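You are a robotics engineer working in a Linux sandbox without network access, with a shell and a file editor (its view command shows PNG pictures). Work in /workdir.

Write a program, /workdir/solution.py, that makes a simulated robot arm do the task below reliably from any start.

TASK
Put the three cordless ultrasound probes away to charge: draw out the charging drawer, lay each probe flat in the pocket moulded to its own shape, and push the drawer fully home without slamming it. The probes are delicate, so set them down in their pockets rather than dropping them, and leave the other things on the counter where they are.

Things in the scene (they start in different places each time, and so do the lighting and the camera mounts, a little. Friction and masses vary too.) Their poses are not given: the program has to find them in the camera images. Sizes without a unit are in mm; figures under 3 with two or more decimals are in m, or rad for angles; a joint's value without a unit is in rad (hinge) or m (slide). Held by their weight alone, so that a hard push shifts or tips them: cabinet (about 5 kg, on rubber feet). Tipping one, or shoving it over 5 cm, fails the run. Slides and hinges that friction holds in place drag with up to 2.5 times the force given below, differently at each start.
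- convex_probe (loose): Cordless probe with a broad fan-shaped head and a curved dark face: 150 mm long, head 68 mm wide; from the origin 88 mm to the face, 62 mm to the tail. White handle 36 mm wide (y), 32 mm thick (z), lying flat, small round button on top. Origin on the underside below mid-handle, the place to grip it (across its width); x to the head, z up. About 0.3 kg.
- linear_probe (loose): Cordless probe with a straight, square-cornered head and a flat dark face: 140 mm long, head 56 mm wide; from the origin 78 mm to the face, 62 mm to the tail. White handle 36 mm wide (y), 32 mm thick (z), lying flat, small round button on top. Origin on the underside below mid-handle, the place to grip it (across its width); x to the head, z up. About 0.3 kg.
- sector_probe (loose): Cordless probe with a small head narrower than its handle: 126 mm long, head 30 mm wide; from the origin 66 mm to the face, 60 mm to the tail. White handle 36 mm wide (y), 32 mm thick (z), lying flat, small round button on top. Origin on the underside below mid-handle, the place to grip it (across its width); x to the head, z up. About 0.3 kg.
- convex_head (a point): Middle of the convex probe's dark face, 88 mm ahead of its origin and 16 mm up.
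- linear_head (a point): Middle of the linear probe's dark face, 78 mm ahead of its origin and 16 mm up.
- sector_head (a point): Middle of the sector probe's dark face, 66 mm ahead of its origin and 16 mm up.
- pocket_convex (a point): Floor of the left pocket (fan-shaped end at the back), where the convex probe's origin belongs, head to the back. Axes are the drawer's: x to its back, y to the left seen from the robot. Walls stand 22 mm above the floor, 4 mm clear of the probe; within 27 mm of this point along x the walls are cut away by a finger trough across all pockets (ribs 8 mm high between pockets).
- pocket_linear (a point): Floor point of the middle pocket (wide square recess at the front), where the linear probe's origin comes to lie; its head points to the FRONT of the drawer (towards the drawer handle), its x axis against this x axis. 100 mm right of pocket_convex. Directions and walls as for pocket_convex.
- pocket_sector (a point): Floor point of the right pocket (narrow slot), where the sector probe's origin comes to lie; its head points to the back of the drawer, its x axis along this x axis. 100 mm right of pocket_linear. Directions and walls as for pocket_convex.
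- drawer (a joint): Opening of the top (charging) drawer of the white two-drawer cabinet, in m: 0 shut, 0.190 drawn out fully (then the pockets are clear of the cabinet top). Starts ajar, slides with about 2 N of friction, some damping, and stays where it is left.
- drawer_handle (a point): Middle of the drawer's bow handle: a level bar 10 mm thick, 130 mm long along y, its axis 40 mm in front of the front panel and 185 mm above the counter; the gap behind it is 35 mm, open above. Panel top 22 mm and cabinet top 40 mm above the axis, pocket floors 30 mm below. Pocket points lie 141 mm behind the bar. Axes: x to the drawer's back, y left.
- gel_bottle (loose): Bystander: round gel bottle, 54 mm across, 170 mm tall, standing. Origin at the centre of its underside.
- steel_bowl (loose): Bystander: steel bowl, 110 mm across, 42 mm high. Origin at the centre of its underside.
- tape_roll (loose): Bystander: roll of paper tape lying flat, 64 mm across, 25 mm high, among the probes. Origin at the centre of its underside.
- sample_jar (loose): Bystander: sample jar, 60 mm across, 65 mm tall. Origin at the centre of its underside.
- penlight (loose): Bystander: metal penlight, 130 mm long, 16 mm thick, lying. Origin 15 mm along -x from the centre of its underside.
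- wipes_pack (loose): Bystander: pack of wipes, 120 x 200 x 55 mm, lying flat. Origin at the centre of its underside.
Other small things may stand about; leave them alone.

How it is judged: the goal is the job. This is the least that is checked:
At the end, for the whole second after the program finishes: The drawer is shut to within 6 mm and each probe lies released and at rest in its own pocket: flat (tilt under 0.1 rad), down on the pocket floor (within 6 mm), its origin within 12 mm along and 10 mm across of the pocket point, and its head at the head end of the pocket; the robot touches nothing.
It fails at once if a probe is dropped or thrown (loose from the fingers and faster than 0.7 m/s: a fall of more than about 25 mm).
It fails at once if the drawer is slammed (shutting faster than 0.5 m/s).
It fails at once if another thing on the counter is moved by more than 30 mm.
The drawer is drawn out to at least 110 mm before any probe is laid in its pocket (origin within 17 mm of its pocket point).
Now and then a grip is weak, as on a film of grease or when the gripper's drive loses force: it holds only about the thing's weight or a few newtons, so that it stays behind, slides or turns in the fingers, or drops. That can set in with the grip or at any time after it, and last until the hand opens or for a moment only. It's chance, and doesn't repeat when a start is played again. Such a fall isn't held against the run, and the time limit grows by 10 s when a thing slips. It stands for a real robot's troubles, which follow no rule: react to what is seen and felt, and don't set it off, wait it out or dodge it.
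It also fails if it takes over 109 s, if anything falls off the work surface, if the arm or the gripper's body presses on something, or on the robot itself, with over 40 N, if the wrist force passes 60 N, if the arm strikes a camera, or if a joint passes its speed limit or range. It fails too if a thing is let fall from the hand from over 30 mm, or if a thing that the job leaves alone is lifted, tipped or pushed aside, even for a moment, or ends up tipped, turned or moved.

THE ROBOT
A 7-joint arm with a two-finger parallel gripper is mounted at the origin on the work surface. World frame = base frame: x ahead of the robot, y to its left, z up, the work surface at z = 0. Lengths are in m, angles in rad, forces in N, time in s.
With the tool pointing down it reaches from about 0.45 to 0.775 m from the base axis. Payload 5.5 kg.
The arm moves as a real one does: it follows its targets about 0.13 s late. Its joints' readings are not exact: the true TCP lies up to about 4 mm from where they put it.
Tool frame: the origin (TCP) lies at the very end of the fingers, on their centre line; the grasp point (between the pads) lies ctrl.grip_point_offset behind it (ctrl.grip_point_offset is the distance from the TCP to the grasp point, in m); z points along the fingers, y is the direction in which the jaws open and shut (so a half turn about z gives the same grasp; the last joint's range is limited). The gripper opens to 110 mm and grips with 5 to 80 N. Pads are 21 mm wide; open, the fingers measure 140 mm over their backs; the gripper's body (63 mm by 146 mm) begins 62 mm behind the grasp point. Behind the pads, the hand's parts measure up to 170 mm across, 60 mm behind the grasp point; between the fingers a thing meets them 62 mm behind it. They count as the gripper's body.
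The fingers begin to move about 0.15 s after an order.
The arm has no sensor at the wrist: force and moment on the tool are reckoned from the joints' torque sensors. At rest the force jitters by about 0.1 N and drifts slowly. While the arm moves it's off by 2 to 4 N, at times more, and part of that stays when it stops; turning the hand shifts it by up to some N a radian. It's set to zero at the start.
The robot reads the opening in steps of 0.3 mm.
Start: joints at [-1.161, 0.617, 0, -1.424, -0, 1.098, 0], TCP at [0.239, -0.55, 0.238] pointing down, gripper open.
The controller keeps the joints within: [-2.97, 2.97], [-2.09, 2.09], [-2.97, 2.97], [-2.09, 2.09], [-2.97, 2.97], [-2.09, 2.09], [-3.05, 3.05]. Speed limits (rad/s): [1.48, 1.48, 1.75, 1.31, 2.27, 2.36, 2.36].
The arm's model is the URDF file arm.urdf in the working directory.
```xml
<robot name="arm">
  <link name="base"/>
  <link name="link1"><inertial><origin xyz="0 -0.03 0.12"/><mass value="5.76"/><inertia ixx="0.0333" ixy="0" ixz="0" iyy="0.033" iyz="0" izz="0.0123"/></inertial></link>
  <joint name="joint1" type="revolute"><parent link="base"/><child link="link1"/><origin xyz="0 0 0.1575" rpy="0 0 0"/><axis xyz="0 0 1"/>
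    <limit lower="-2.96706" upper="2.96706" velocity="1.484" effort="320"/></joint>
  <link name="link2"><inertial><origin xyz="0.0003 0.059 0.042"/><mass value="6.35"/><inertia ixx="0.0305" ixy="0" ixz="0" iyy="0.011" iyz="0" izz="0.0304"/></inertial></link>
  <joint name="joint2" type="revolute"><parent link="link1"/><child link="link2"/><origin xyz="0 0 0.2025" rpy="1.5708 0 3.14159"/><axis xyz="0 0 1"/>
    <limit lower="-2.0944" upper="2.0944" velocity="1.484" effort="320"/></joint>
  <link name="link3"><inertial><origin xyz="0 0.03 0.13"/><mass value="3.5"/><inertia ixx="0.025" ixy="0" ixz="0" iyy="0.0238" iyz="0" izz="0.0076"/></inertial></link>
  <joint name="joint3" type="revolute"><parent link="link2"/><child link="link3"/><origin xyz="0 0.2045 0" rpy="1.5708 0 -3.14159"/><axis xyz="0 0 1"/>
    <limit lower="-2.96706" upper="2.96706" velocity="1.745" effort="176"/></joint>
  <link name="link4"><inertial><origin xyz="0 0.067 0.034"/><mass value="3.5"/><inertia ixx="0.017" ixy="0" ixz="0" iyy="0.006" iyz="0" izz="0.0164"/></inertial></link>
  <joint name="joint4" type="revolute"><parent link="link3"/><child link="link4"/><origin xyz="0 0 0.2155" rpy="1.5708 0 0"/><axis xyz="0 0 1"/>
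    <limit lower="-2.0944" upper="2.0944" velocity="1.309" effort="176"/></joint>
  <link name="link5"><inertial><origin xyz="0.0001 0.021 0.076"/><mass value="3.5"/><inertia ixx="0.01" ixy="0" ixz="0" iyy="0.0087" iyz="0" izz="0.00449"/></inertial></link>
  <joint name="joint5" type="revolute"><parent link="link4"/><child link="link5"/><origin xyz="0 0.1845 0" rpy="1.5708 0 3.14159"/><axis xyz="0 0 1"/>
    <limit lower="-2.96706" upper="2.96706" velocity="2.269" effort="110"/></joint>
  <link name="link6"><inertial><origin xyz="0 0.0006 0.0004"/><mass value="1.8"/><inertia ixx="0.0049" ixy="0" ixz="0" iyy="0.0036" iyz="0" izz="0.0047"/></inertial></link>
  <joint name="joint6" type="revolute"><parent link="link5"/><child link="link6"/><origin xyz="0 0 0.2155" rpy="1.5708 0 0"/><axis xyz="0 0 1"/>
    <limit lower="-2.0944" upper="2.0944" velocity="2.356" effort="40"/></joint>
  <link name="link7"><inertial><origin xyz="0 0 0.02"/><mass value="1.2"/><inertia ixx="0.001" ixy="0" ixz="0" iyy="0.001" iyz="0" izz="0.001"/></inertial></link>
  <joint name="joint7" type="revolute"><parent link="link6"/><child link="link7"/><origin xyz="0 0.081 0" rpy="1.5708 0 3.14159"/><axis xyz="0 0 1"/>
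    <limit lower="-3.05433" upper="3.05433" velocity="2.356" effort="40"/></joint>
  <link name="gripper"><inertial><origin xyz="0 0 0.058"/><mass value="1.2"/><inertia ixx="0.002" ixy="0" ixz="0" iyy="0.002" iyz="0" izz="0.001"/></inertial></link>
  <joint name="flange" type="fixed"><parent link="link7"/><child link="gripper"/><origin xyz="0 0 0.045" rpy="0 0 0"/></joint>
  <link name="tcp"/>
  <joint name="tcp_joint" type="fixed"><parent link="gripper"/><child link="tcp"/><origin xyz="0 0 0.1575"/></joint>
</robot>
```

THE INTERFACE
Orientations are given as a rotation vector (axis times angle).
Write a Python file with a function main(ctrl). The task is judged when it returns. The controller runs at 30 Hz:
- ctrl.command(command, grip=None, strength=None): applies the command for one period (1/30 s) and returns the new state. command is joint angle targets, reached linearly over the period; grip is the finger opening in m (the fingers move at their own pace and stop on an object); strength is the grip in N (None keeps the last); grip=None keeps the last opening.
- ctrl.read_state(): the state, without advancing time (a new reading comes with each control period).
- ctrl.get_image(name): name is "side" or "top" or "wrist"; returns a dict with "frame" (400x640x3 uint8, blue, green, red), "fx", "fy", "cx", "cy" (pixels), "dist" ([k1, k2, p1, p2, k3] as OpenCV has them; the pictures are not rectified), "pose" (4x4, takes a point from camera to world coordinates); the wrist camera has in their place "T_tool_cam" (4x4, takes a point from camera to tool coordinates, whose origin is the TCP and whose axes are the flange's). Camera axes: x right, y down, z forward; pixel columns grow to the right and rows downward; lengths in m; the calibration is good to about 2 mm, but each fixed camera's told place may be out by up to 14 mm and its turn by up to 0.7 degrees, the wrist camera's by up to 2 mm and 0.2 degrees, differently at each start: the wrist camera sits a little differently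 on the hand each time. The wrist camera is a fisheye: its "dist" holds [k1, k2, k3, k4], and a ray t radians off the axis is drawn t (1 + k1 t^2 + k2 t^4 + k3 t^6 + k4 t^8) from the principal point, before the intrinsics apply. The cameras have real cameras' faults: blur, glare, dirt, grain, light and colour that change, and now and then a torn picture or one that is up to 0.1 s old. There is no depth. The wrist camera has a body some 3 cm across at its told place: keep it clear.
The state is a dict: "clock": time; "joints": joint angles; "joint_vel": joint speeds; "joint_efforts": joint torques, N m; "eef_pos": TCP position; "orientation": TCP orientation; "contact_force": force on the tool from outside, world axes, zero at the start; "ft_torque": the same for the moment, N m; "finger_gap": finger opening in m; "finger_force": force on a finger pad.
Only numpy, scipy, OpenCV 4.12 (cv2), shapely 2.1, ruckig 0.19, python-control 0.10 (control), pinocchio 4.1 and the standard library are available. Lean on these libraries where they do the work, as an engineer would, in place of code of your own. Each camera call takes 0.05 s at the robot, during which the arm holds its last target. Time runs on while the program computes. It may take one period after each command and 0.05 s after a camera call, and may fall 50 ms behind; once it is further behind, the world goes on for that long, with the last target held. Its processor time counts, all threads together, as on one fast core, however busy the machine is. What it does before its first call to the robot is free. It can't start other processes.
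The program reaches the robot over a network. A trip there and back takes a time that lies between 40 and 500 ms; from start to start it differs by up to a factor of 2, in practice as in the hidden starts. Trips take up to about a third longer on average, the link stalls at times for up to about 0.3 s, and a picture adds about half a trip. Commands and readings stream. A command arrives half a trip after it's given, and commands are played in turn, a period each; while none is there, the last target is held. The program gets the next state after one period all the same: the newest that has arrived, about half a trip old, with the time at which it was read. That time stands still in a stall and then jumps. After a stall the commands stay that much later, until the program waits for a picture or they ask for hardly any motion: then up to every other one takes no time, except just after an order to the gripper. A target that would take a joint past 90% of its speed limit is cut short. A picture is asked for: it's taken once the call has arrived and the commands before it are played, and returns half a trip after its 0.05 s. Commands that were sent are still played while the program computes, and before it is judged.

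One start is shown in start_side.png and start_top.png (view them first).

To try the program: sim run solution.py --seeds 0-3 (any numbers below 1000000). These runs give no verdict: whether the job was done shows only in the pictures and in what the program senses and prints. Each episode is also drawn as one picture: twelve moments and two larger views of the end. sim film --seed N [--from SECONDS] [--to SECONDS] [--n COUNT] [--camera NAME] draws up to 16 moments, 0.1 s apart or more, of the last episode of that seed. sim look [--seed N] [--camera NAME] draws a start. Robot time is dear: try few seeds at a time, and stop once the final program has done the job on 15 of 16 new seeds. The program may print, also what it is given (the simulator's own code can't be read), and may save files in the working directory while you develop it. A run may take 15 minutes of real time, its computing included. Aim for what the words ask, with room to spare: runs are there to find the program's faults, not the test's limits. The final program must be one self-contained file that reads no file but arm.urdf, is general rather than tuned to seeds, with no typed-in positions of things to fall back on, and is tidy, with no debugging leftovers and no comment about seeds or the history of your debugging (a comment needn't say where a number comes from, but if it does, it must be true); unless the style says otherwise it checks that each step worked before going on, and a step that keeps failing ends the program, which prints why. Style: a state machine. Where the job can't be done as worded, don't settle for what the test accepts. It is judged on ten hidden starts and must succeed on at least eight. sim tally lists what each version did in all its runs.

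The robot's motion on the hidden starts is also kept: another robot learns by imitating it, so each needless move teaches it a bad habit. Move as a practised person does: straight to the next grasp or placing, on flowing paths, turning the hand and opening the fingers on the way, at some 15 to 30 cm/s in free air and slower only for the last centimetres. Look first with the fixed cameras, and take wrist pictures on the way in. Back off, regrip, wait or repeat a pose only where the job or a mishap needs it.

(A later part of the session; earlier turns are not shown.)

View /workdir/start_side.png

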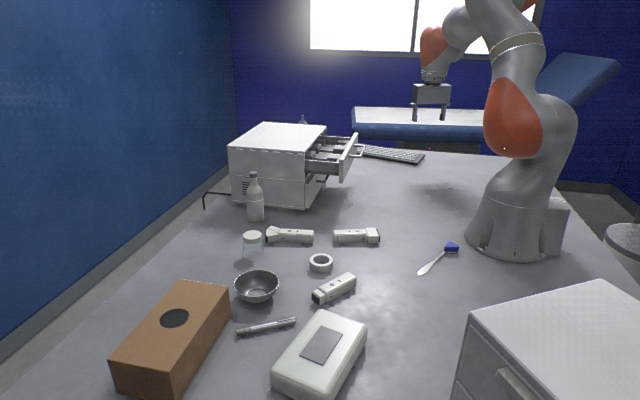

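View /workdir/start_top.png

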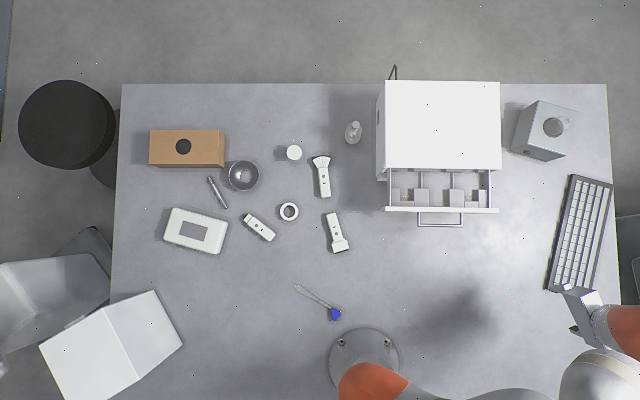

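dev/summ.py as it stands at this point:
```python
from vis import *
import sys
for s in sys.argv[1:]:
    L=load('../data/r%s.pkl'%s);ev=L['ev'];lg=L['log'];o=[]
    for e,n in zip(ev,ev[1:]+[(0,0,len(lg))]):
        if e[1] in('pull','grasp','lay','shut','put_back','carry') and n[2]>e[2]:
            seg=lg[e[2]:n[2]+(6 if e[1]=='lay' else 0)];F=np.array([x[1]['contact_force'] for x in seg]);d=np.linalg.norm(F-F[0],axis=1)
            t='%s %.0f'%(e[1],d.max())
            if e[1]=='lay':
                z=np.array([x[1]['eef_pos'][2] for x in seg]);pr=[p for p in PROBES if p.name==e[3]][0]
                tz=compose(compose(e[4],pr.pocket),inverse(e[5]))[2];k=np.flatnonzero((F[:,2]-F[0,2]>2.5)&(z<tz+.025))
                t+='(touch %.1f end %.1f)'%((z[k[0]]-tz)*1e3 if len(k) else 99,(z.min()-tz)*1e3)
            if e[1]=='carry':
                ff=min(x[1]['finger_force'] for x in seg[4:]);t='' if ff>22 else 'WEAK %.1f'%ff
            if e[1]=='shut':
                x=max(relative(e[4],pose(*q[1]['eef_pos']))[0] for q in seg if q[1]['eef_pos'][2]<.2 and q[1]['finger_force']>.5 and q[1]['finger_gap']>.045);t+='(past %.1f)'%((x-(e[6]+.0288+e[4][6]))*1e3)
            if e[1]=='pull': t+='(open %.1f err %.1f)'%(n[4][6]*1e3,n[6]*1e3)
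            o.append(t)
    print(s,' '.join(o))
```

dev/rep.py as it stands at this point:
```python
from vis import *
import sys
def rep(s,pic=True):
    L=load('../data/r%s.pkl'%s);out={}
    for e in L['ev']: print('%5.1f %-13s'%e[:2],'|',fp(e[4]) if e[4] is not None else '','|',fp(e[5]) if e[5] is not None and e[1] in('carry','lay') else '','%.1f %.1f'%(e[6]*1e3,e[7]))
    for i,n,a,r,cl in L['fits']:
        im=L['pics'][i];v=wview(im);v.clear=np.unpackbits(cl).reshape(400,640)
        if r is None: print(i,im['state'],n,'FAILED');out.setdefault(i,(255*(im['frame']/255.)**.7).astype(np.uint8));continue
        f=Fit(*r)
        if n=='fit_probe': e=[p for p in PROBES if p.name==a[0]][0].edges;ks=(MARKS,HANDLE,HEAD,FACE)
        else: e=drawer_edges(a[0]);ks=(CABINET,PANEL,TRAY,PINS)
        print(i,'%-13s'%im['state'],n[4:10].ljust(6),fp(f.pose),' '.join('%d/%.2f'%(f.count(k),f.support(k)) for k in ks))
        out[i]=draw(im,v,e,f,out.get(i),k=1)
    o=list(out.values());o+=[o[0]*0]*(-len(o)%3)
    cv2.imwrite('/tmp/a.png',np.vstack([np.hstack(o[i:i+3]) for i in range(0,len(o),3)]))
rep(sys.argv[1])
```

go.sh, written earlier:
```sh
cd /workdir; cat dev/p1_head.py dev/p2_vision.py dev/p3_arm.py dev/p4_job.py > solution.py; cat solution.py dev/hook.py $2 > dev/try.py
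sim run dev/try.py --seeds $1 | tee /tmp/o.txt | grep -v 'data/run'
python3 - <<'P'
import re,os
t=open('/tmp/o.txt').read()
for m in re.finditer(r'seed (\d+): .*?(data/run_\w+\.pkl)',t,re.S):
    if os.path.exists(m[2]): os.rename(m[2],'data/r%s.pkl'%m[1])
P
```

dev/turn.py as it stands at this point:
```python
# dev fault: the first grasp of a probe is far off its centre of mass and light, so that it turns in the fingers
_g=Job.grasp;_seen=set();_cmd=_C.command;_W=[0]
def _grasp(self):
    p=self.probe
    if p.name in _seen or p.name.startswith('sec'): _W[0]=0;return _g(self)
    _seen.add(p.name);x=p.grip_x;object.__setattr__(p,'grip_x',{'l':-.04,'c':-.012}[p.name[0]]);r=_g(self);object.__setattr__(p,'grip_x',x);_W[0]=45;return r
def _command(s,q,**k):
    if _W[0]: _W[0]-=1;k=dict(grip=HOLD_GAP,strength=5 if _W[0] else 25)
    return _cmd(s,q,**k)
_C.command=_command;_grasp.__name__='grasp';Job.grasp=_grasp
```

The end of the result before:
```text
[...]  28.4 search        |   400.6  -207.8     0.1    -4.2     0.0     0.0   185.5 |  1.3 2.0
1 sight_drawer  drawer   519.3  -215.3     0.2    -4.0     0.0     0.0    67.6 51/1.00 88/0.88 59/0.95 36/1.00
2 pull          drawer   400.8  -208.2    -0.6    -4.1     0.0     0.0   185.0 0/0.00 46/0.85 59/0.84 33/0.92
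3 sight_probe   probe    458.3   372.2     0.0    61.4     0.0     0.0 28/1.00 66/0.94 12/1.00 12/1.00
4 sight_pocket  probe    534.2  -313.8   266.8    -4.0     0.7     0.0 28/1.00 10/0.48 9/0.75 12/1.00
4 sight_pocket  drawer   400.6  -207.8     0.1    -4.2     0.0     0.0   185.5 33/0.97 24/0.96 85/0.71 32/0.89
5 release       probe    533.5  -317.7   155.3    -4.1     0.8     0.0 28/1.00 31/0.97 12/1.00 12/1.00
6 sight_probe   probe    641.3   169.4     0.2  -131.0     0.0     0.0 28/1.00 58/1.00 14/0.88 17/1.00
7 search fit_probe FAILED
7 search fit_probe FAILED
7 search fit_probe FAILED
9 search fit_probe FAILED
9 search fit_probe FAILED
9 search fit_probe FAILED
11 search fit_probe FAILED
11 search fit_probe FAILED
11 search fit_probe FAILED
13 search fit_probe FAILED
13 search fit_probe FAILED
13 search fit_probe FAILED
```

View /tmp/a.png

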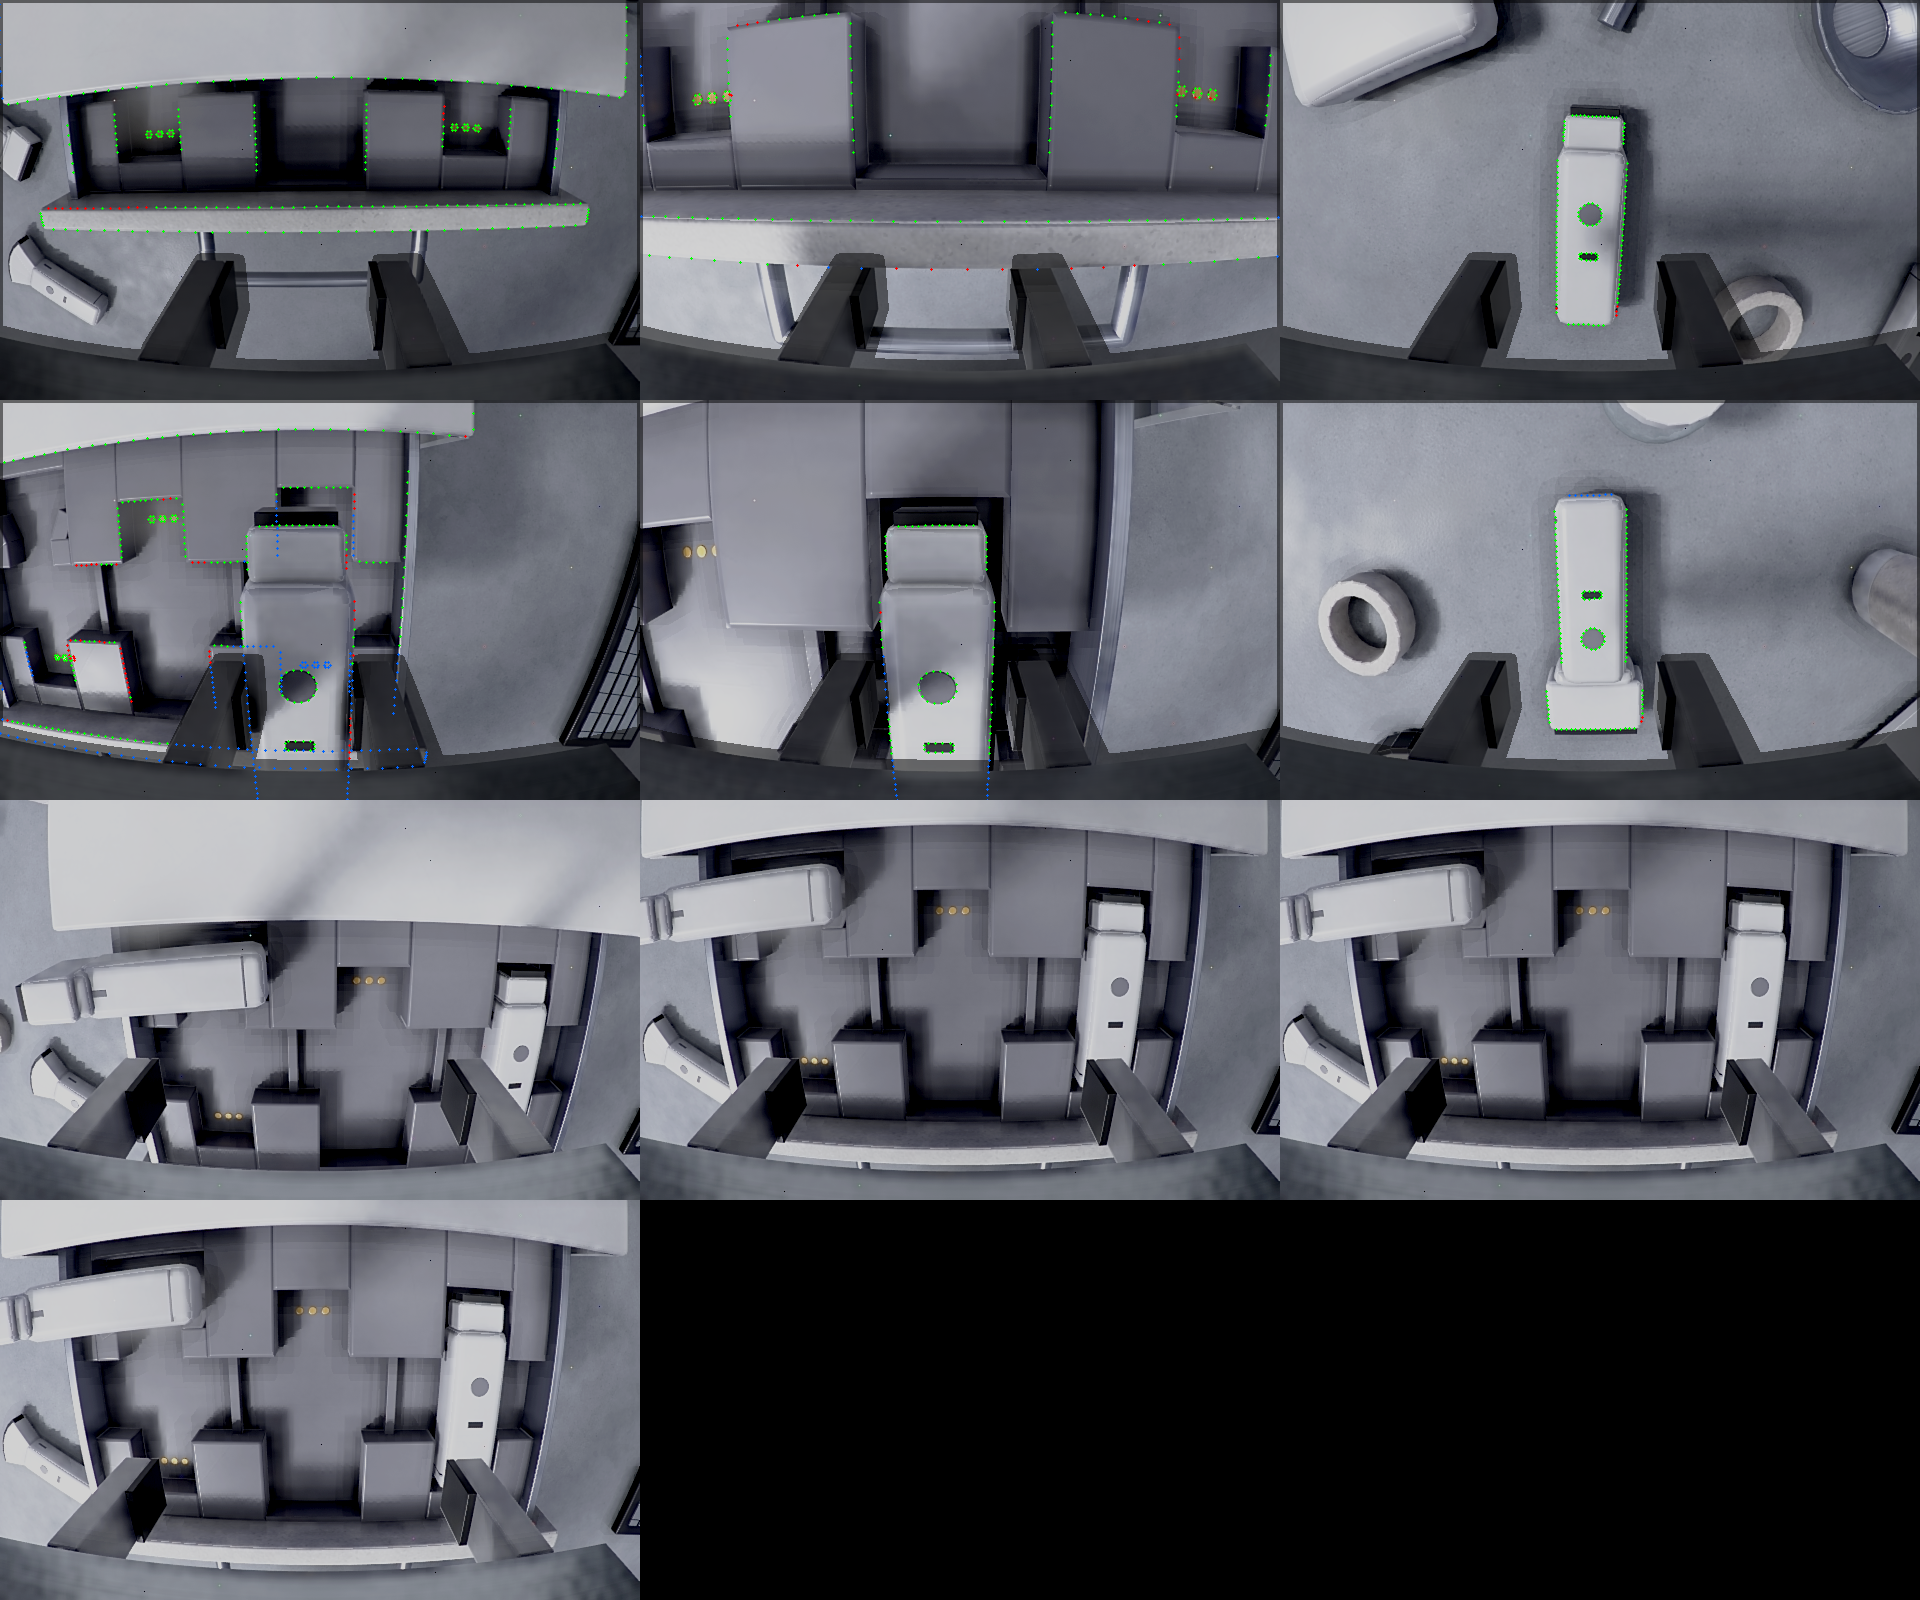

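```bash
cd /workdir/dev; sed -i "s/'l':-.04,'c':-.012/'l':-.014,'c':-.006/" turn.py; bash go.sh 10 dev/turn.py | grep -v drawn; python3 summ.py 10; python3 rep.py 10 | grep -E 'carry|lay|put_back|sight_pocket'; bash go.sh 12-19 | grep -v -E 'drawn|in its pocket|printed'; python3 summ.py 12 13 14 15 16 17 18 19
```

View /tmp/a.png

```text
seed 10: ran (59.18 s, 0.78 s of it while the program computed)
  peaks (forces smoothed over 0.04 s; joint_speed as a share of its limit): {'wrist_N': 14.98, 'joint_speed': 0.45}
  printed:
    16.6 s: the sector probe is in its pocket
    24.1 s: the linear probe has slid in the fingers
    35.7 s: the linear probe is in its pocket
    42.8 s: the convex probe has turned in the fingers
    53.7 s: the convex probe is in its pocket
    57.7 s: the drawer is shut
1 run
10 pull 11(open 186.3 err 1.3) grasp 4  lay 17(touch 0.3 end 0.0) grasp 7 WEAK 4.9 put_back 17 grasp 4  lay 16(touch 0.0 end -0.2) grasp 10 WEAK 4.9 put_back 18 grasp 5  lay 14(touch -0.1 end -0.2) shut 13(past -0.2)
 10.6 carry         |   400.8  -207.0     0.2    -4.0     0.0     0.0   186.3 |    -2.0     0.0   -13.0     0.0     0.0     0.0 1.3 2.0
 14.0 sight_pocket  |   400.8  -207.0     0.2    -4.0     0.0     0.0   186.3 |  1.3 2.0
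 14.5 lay           |   400.6  -207.8     0.1    -4.2     0.0     0.0   185.5 |    -2.0     2.9   -13.0    -0.0     0.0     0.0 1.3 2.0
 21.1 carry         |   400.6  -207.8     0.1    -4.2     0.0     0.0   185.5 |   -14.0     0.0   -13.0  -180.0     0.0     0.0 1.3 2.0
 23.6 sight_pocket  |   400.6  -207.8     0.1    -4.2     0.0     0.0   185.5 |  1.3 2.0
 24.1 put_back      |   400.9  -207.6    -0.3    -4.2     0.0     0.0   185.4 |  1.3 2.0
 30.6 carry         |   400.9  -207.6    -0.3    -4.2     0.0     0.0   185.4 |     6.0     0.0   -13.0  -180.0     0.0     0.0 1.3 2.0
 33.1 sight_pocket  |   400.9  -207.6    -0.3    -4.2     0.0     0.0   185.4 |  1.3 2.0
 33.6 lay           |   400.8  -207.8    -0.4    -4.3     0.0     0.0   185.1 |     6.3     2.9   -13.0  -179.8     0.0     0.0 1.3 2.0
 39.8 carry         |   400.8  -207.8    -0.4    -4.3     0.0     0.0   185.1 |     6.0     0.0   -13.0     0.0     0.0     0.0 1.3 2.0
 41.9 sight_pocket  |   400.8  -207.8    -0.4    -4.3     0.0     0.0   185.1 |  1.3 2.0
 42.8 put_back      |   400.8  -207.8    -0.4    -4.3     0.0     0.0   185.1 |  1.3 2.0
 48.9 carry         |   400.8  -207.8    -0.4    -4.3     0.0     0.0   185.1 |    -8.0     0.0   -13.0     0.0     0.0     0.0 1.3 2.0
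 51.0 sight_pocket  |   400.8  -207.8    -0.4    -4.3     0.0     0.0   185.1 |  1.3 2.0
 51.6 lay           |   401.4  -207.4    -0.5    -4.2     0.0     0.0   185.2 |    -9.2     2.8   -14.0     0.0     4.2     0.0 1.3 2.0
4 sight_pocket  probe    534.3  -313.8   266.8    -4.0     0.4     0.0 28/1.00 10/0.48 6/0.50 12/1.00
4 sight_pocket  drawer   400.6  -207.8     0.1    -4.2     0.0     0.0   185.5 33/0.97 24/0.96 83/0.69 32/0.89
7 sight_pocket fit_probe FAILED
7 sight_pocket  probe    544.5  -214.8   260.1   175.8    14.8     0.0 13/0.72 23/0.72 0/0.00 0/0.00
7 sight_pocket  drawer   400.9  -207.6    -0.3    -4.2     0.0     0.0   185.4 49/0.98 0/0.00 76/0.78 36/1.00
9 sight_pocket  probe    542.3  -215.1   267.3   175.9     0.1     0.0 28/1.00 22/0.59 0/0.00 0/0.00
9 sight_pocket  drawer   400.8  -207.8    -0.4    -4.3     0.0     0.0   185.1 48/0.96 48/0.91 105/0.90 18/1.00
12 sight_pocket fit_probe FAILED
12 sight_pocket fit_probe FAILED
13 sight_pocket fit_probe FAILED
13 sight_pocket fit_probe FAILED
15 sight_pocket  probe    547.9  -115.8   266.0    -4.3     4.2     0.0 24/1.00 11/0.65 17/0.85 22/1.00
15 sight_pocket  drawer   401.4  -207.4    -0.5    -4.2     0.0     0.0   185.2 36/1.00 29/1.00 44/0.81 0/0.00
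seed 12: ran (40.0 s, 0.54 s of it while the program computed)
  peaks (forces smoothed over 0.04 s; joint_speed as a share of its limit): {'wrist_N': 13.37, 'joint_speed': 0.53}
    38.5 s: the drawer is shut
seed 13: ran (40.4 s, 0.53 s of it while the program computed)
  peaks (forces smoothed over 0.04 s; joint_speed as a share of its limit): {'wrist_N': 13.43, 'joint_speed': 0.46}
    38.9 s: the drawer is shut
seed 14: ran (43.33 s, 0.54 s of it while the program computed)
  peaks (forces smoothed over 0.04 s; joint_speed as a share of its limit): {'wrist_N': 15.7, 'joint_speed': 0.53}
    41.8 s: the drawer is shut
seed 15: ran (41.57 s, 0.55 s of it while the program computed)
  peaks (forces smoothed over 0.04 s; joint_speed as a share of its limit): {'wrist_N': 19.4, 'joint_speed': 0.64}
    40.1 s: the drawer is shut
seed 16: ran (42.1 s, 0.58 s of it while the program computed)
  peaks (forces smoothed over 0.04 s; joint_speed as a share of its limit): {'wrist_N': 14.85, 'joint_speed': 0.56}
    40.5 s: the drawer is shut
seed 17: ran (45.13 s, 0.53 s of it while the program computed)
  peaks (forces smoothed over 0.04 s; joint_speed as a share of its limit): {'wrist_N': 13.16, 'joint_speed': 0.48}
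    10.5 s: the sector probe slipped out of the fingers
    43.7 s: the drawer is shut
seed 18: ran (45.11 s, 0.58 s of it while the program computed)
  peaks (forces smoothed over 0.04 s; joint_speed as a share of its limit): {'wrist_N': 15.14, 'joint_speed': 0.61}
    11.0 s: the sector probe slipped out of the fingers
    43.6 s: the drawer is shut
seed 19: ran (41.83 s, 0.57 s of it while the program computed)
  peaks (forces smoothed over 0.04 s; joint_speed as a share of its limit): {'wrist_N': 17.95, 'joint_speed': 0.53}
    40.3 s: the drawer is shut
8 run
12 pull 10(open 184.3 err -0.7) grasp 2  lay 12(touch -0.1 end -0.2) grasp 9  lay 18(touch 0.8 end -0.0) grasp 3  lay 11(touch -0.0 end -0.2) shut 26(past -0.0)
13 pull 10(open 184.9 err -0.1) grasp 4  lay 18(touch 0.8 end 0.1) grasp 3  lay 18(touch 0.1 end -0.1) grasp 3  lay 16(touch 0.6 end -0.1) shut 11(past -0.1)
14 pull 9(open 185.9 err 0.9) grasp 3  lay 20(touch 0.3 end 0.1) grasp 5  lay 17(touch 1.2 end 0.0) grasp 3  lay 12(touch -0.2 end -0.2) shut 14(past 0.2)
Traceback (most recent call last):
  File "/workdir/dev/summ.py", line 4, in <module>
    L=load('../data/r%s.pkl'%s);ev=L['ev'];lg=L['log'];o=[]
  File "/workdir/dev/u.py", line 3, in load
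    def load(f): return pickle.load(open(f,'rb'))
                                    ~~~~^^^^^^^^
FileNotFoundError: [Errno 2] No such file or directory: '../data/r15.pkl'
```

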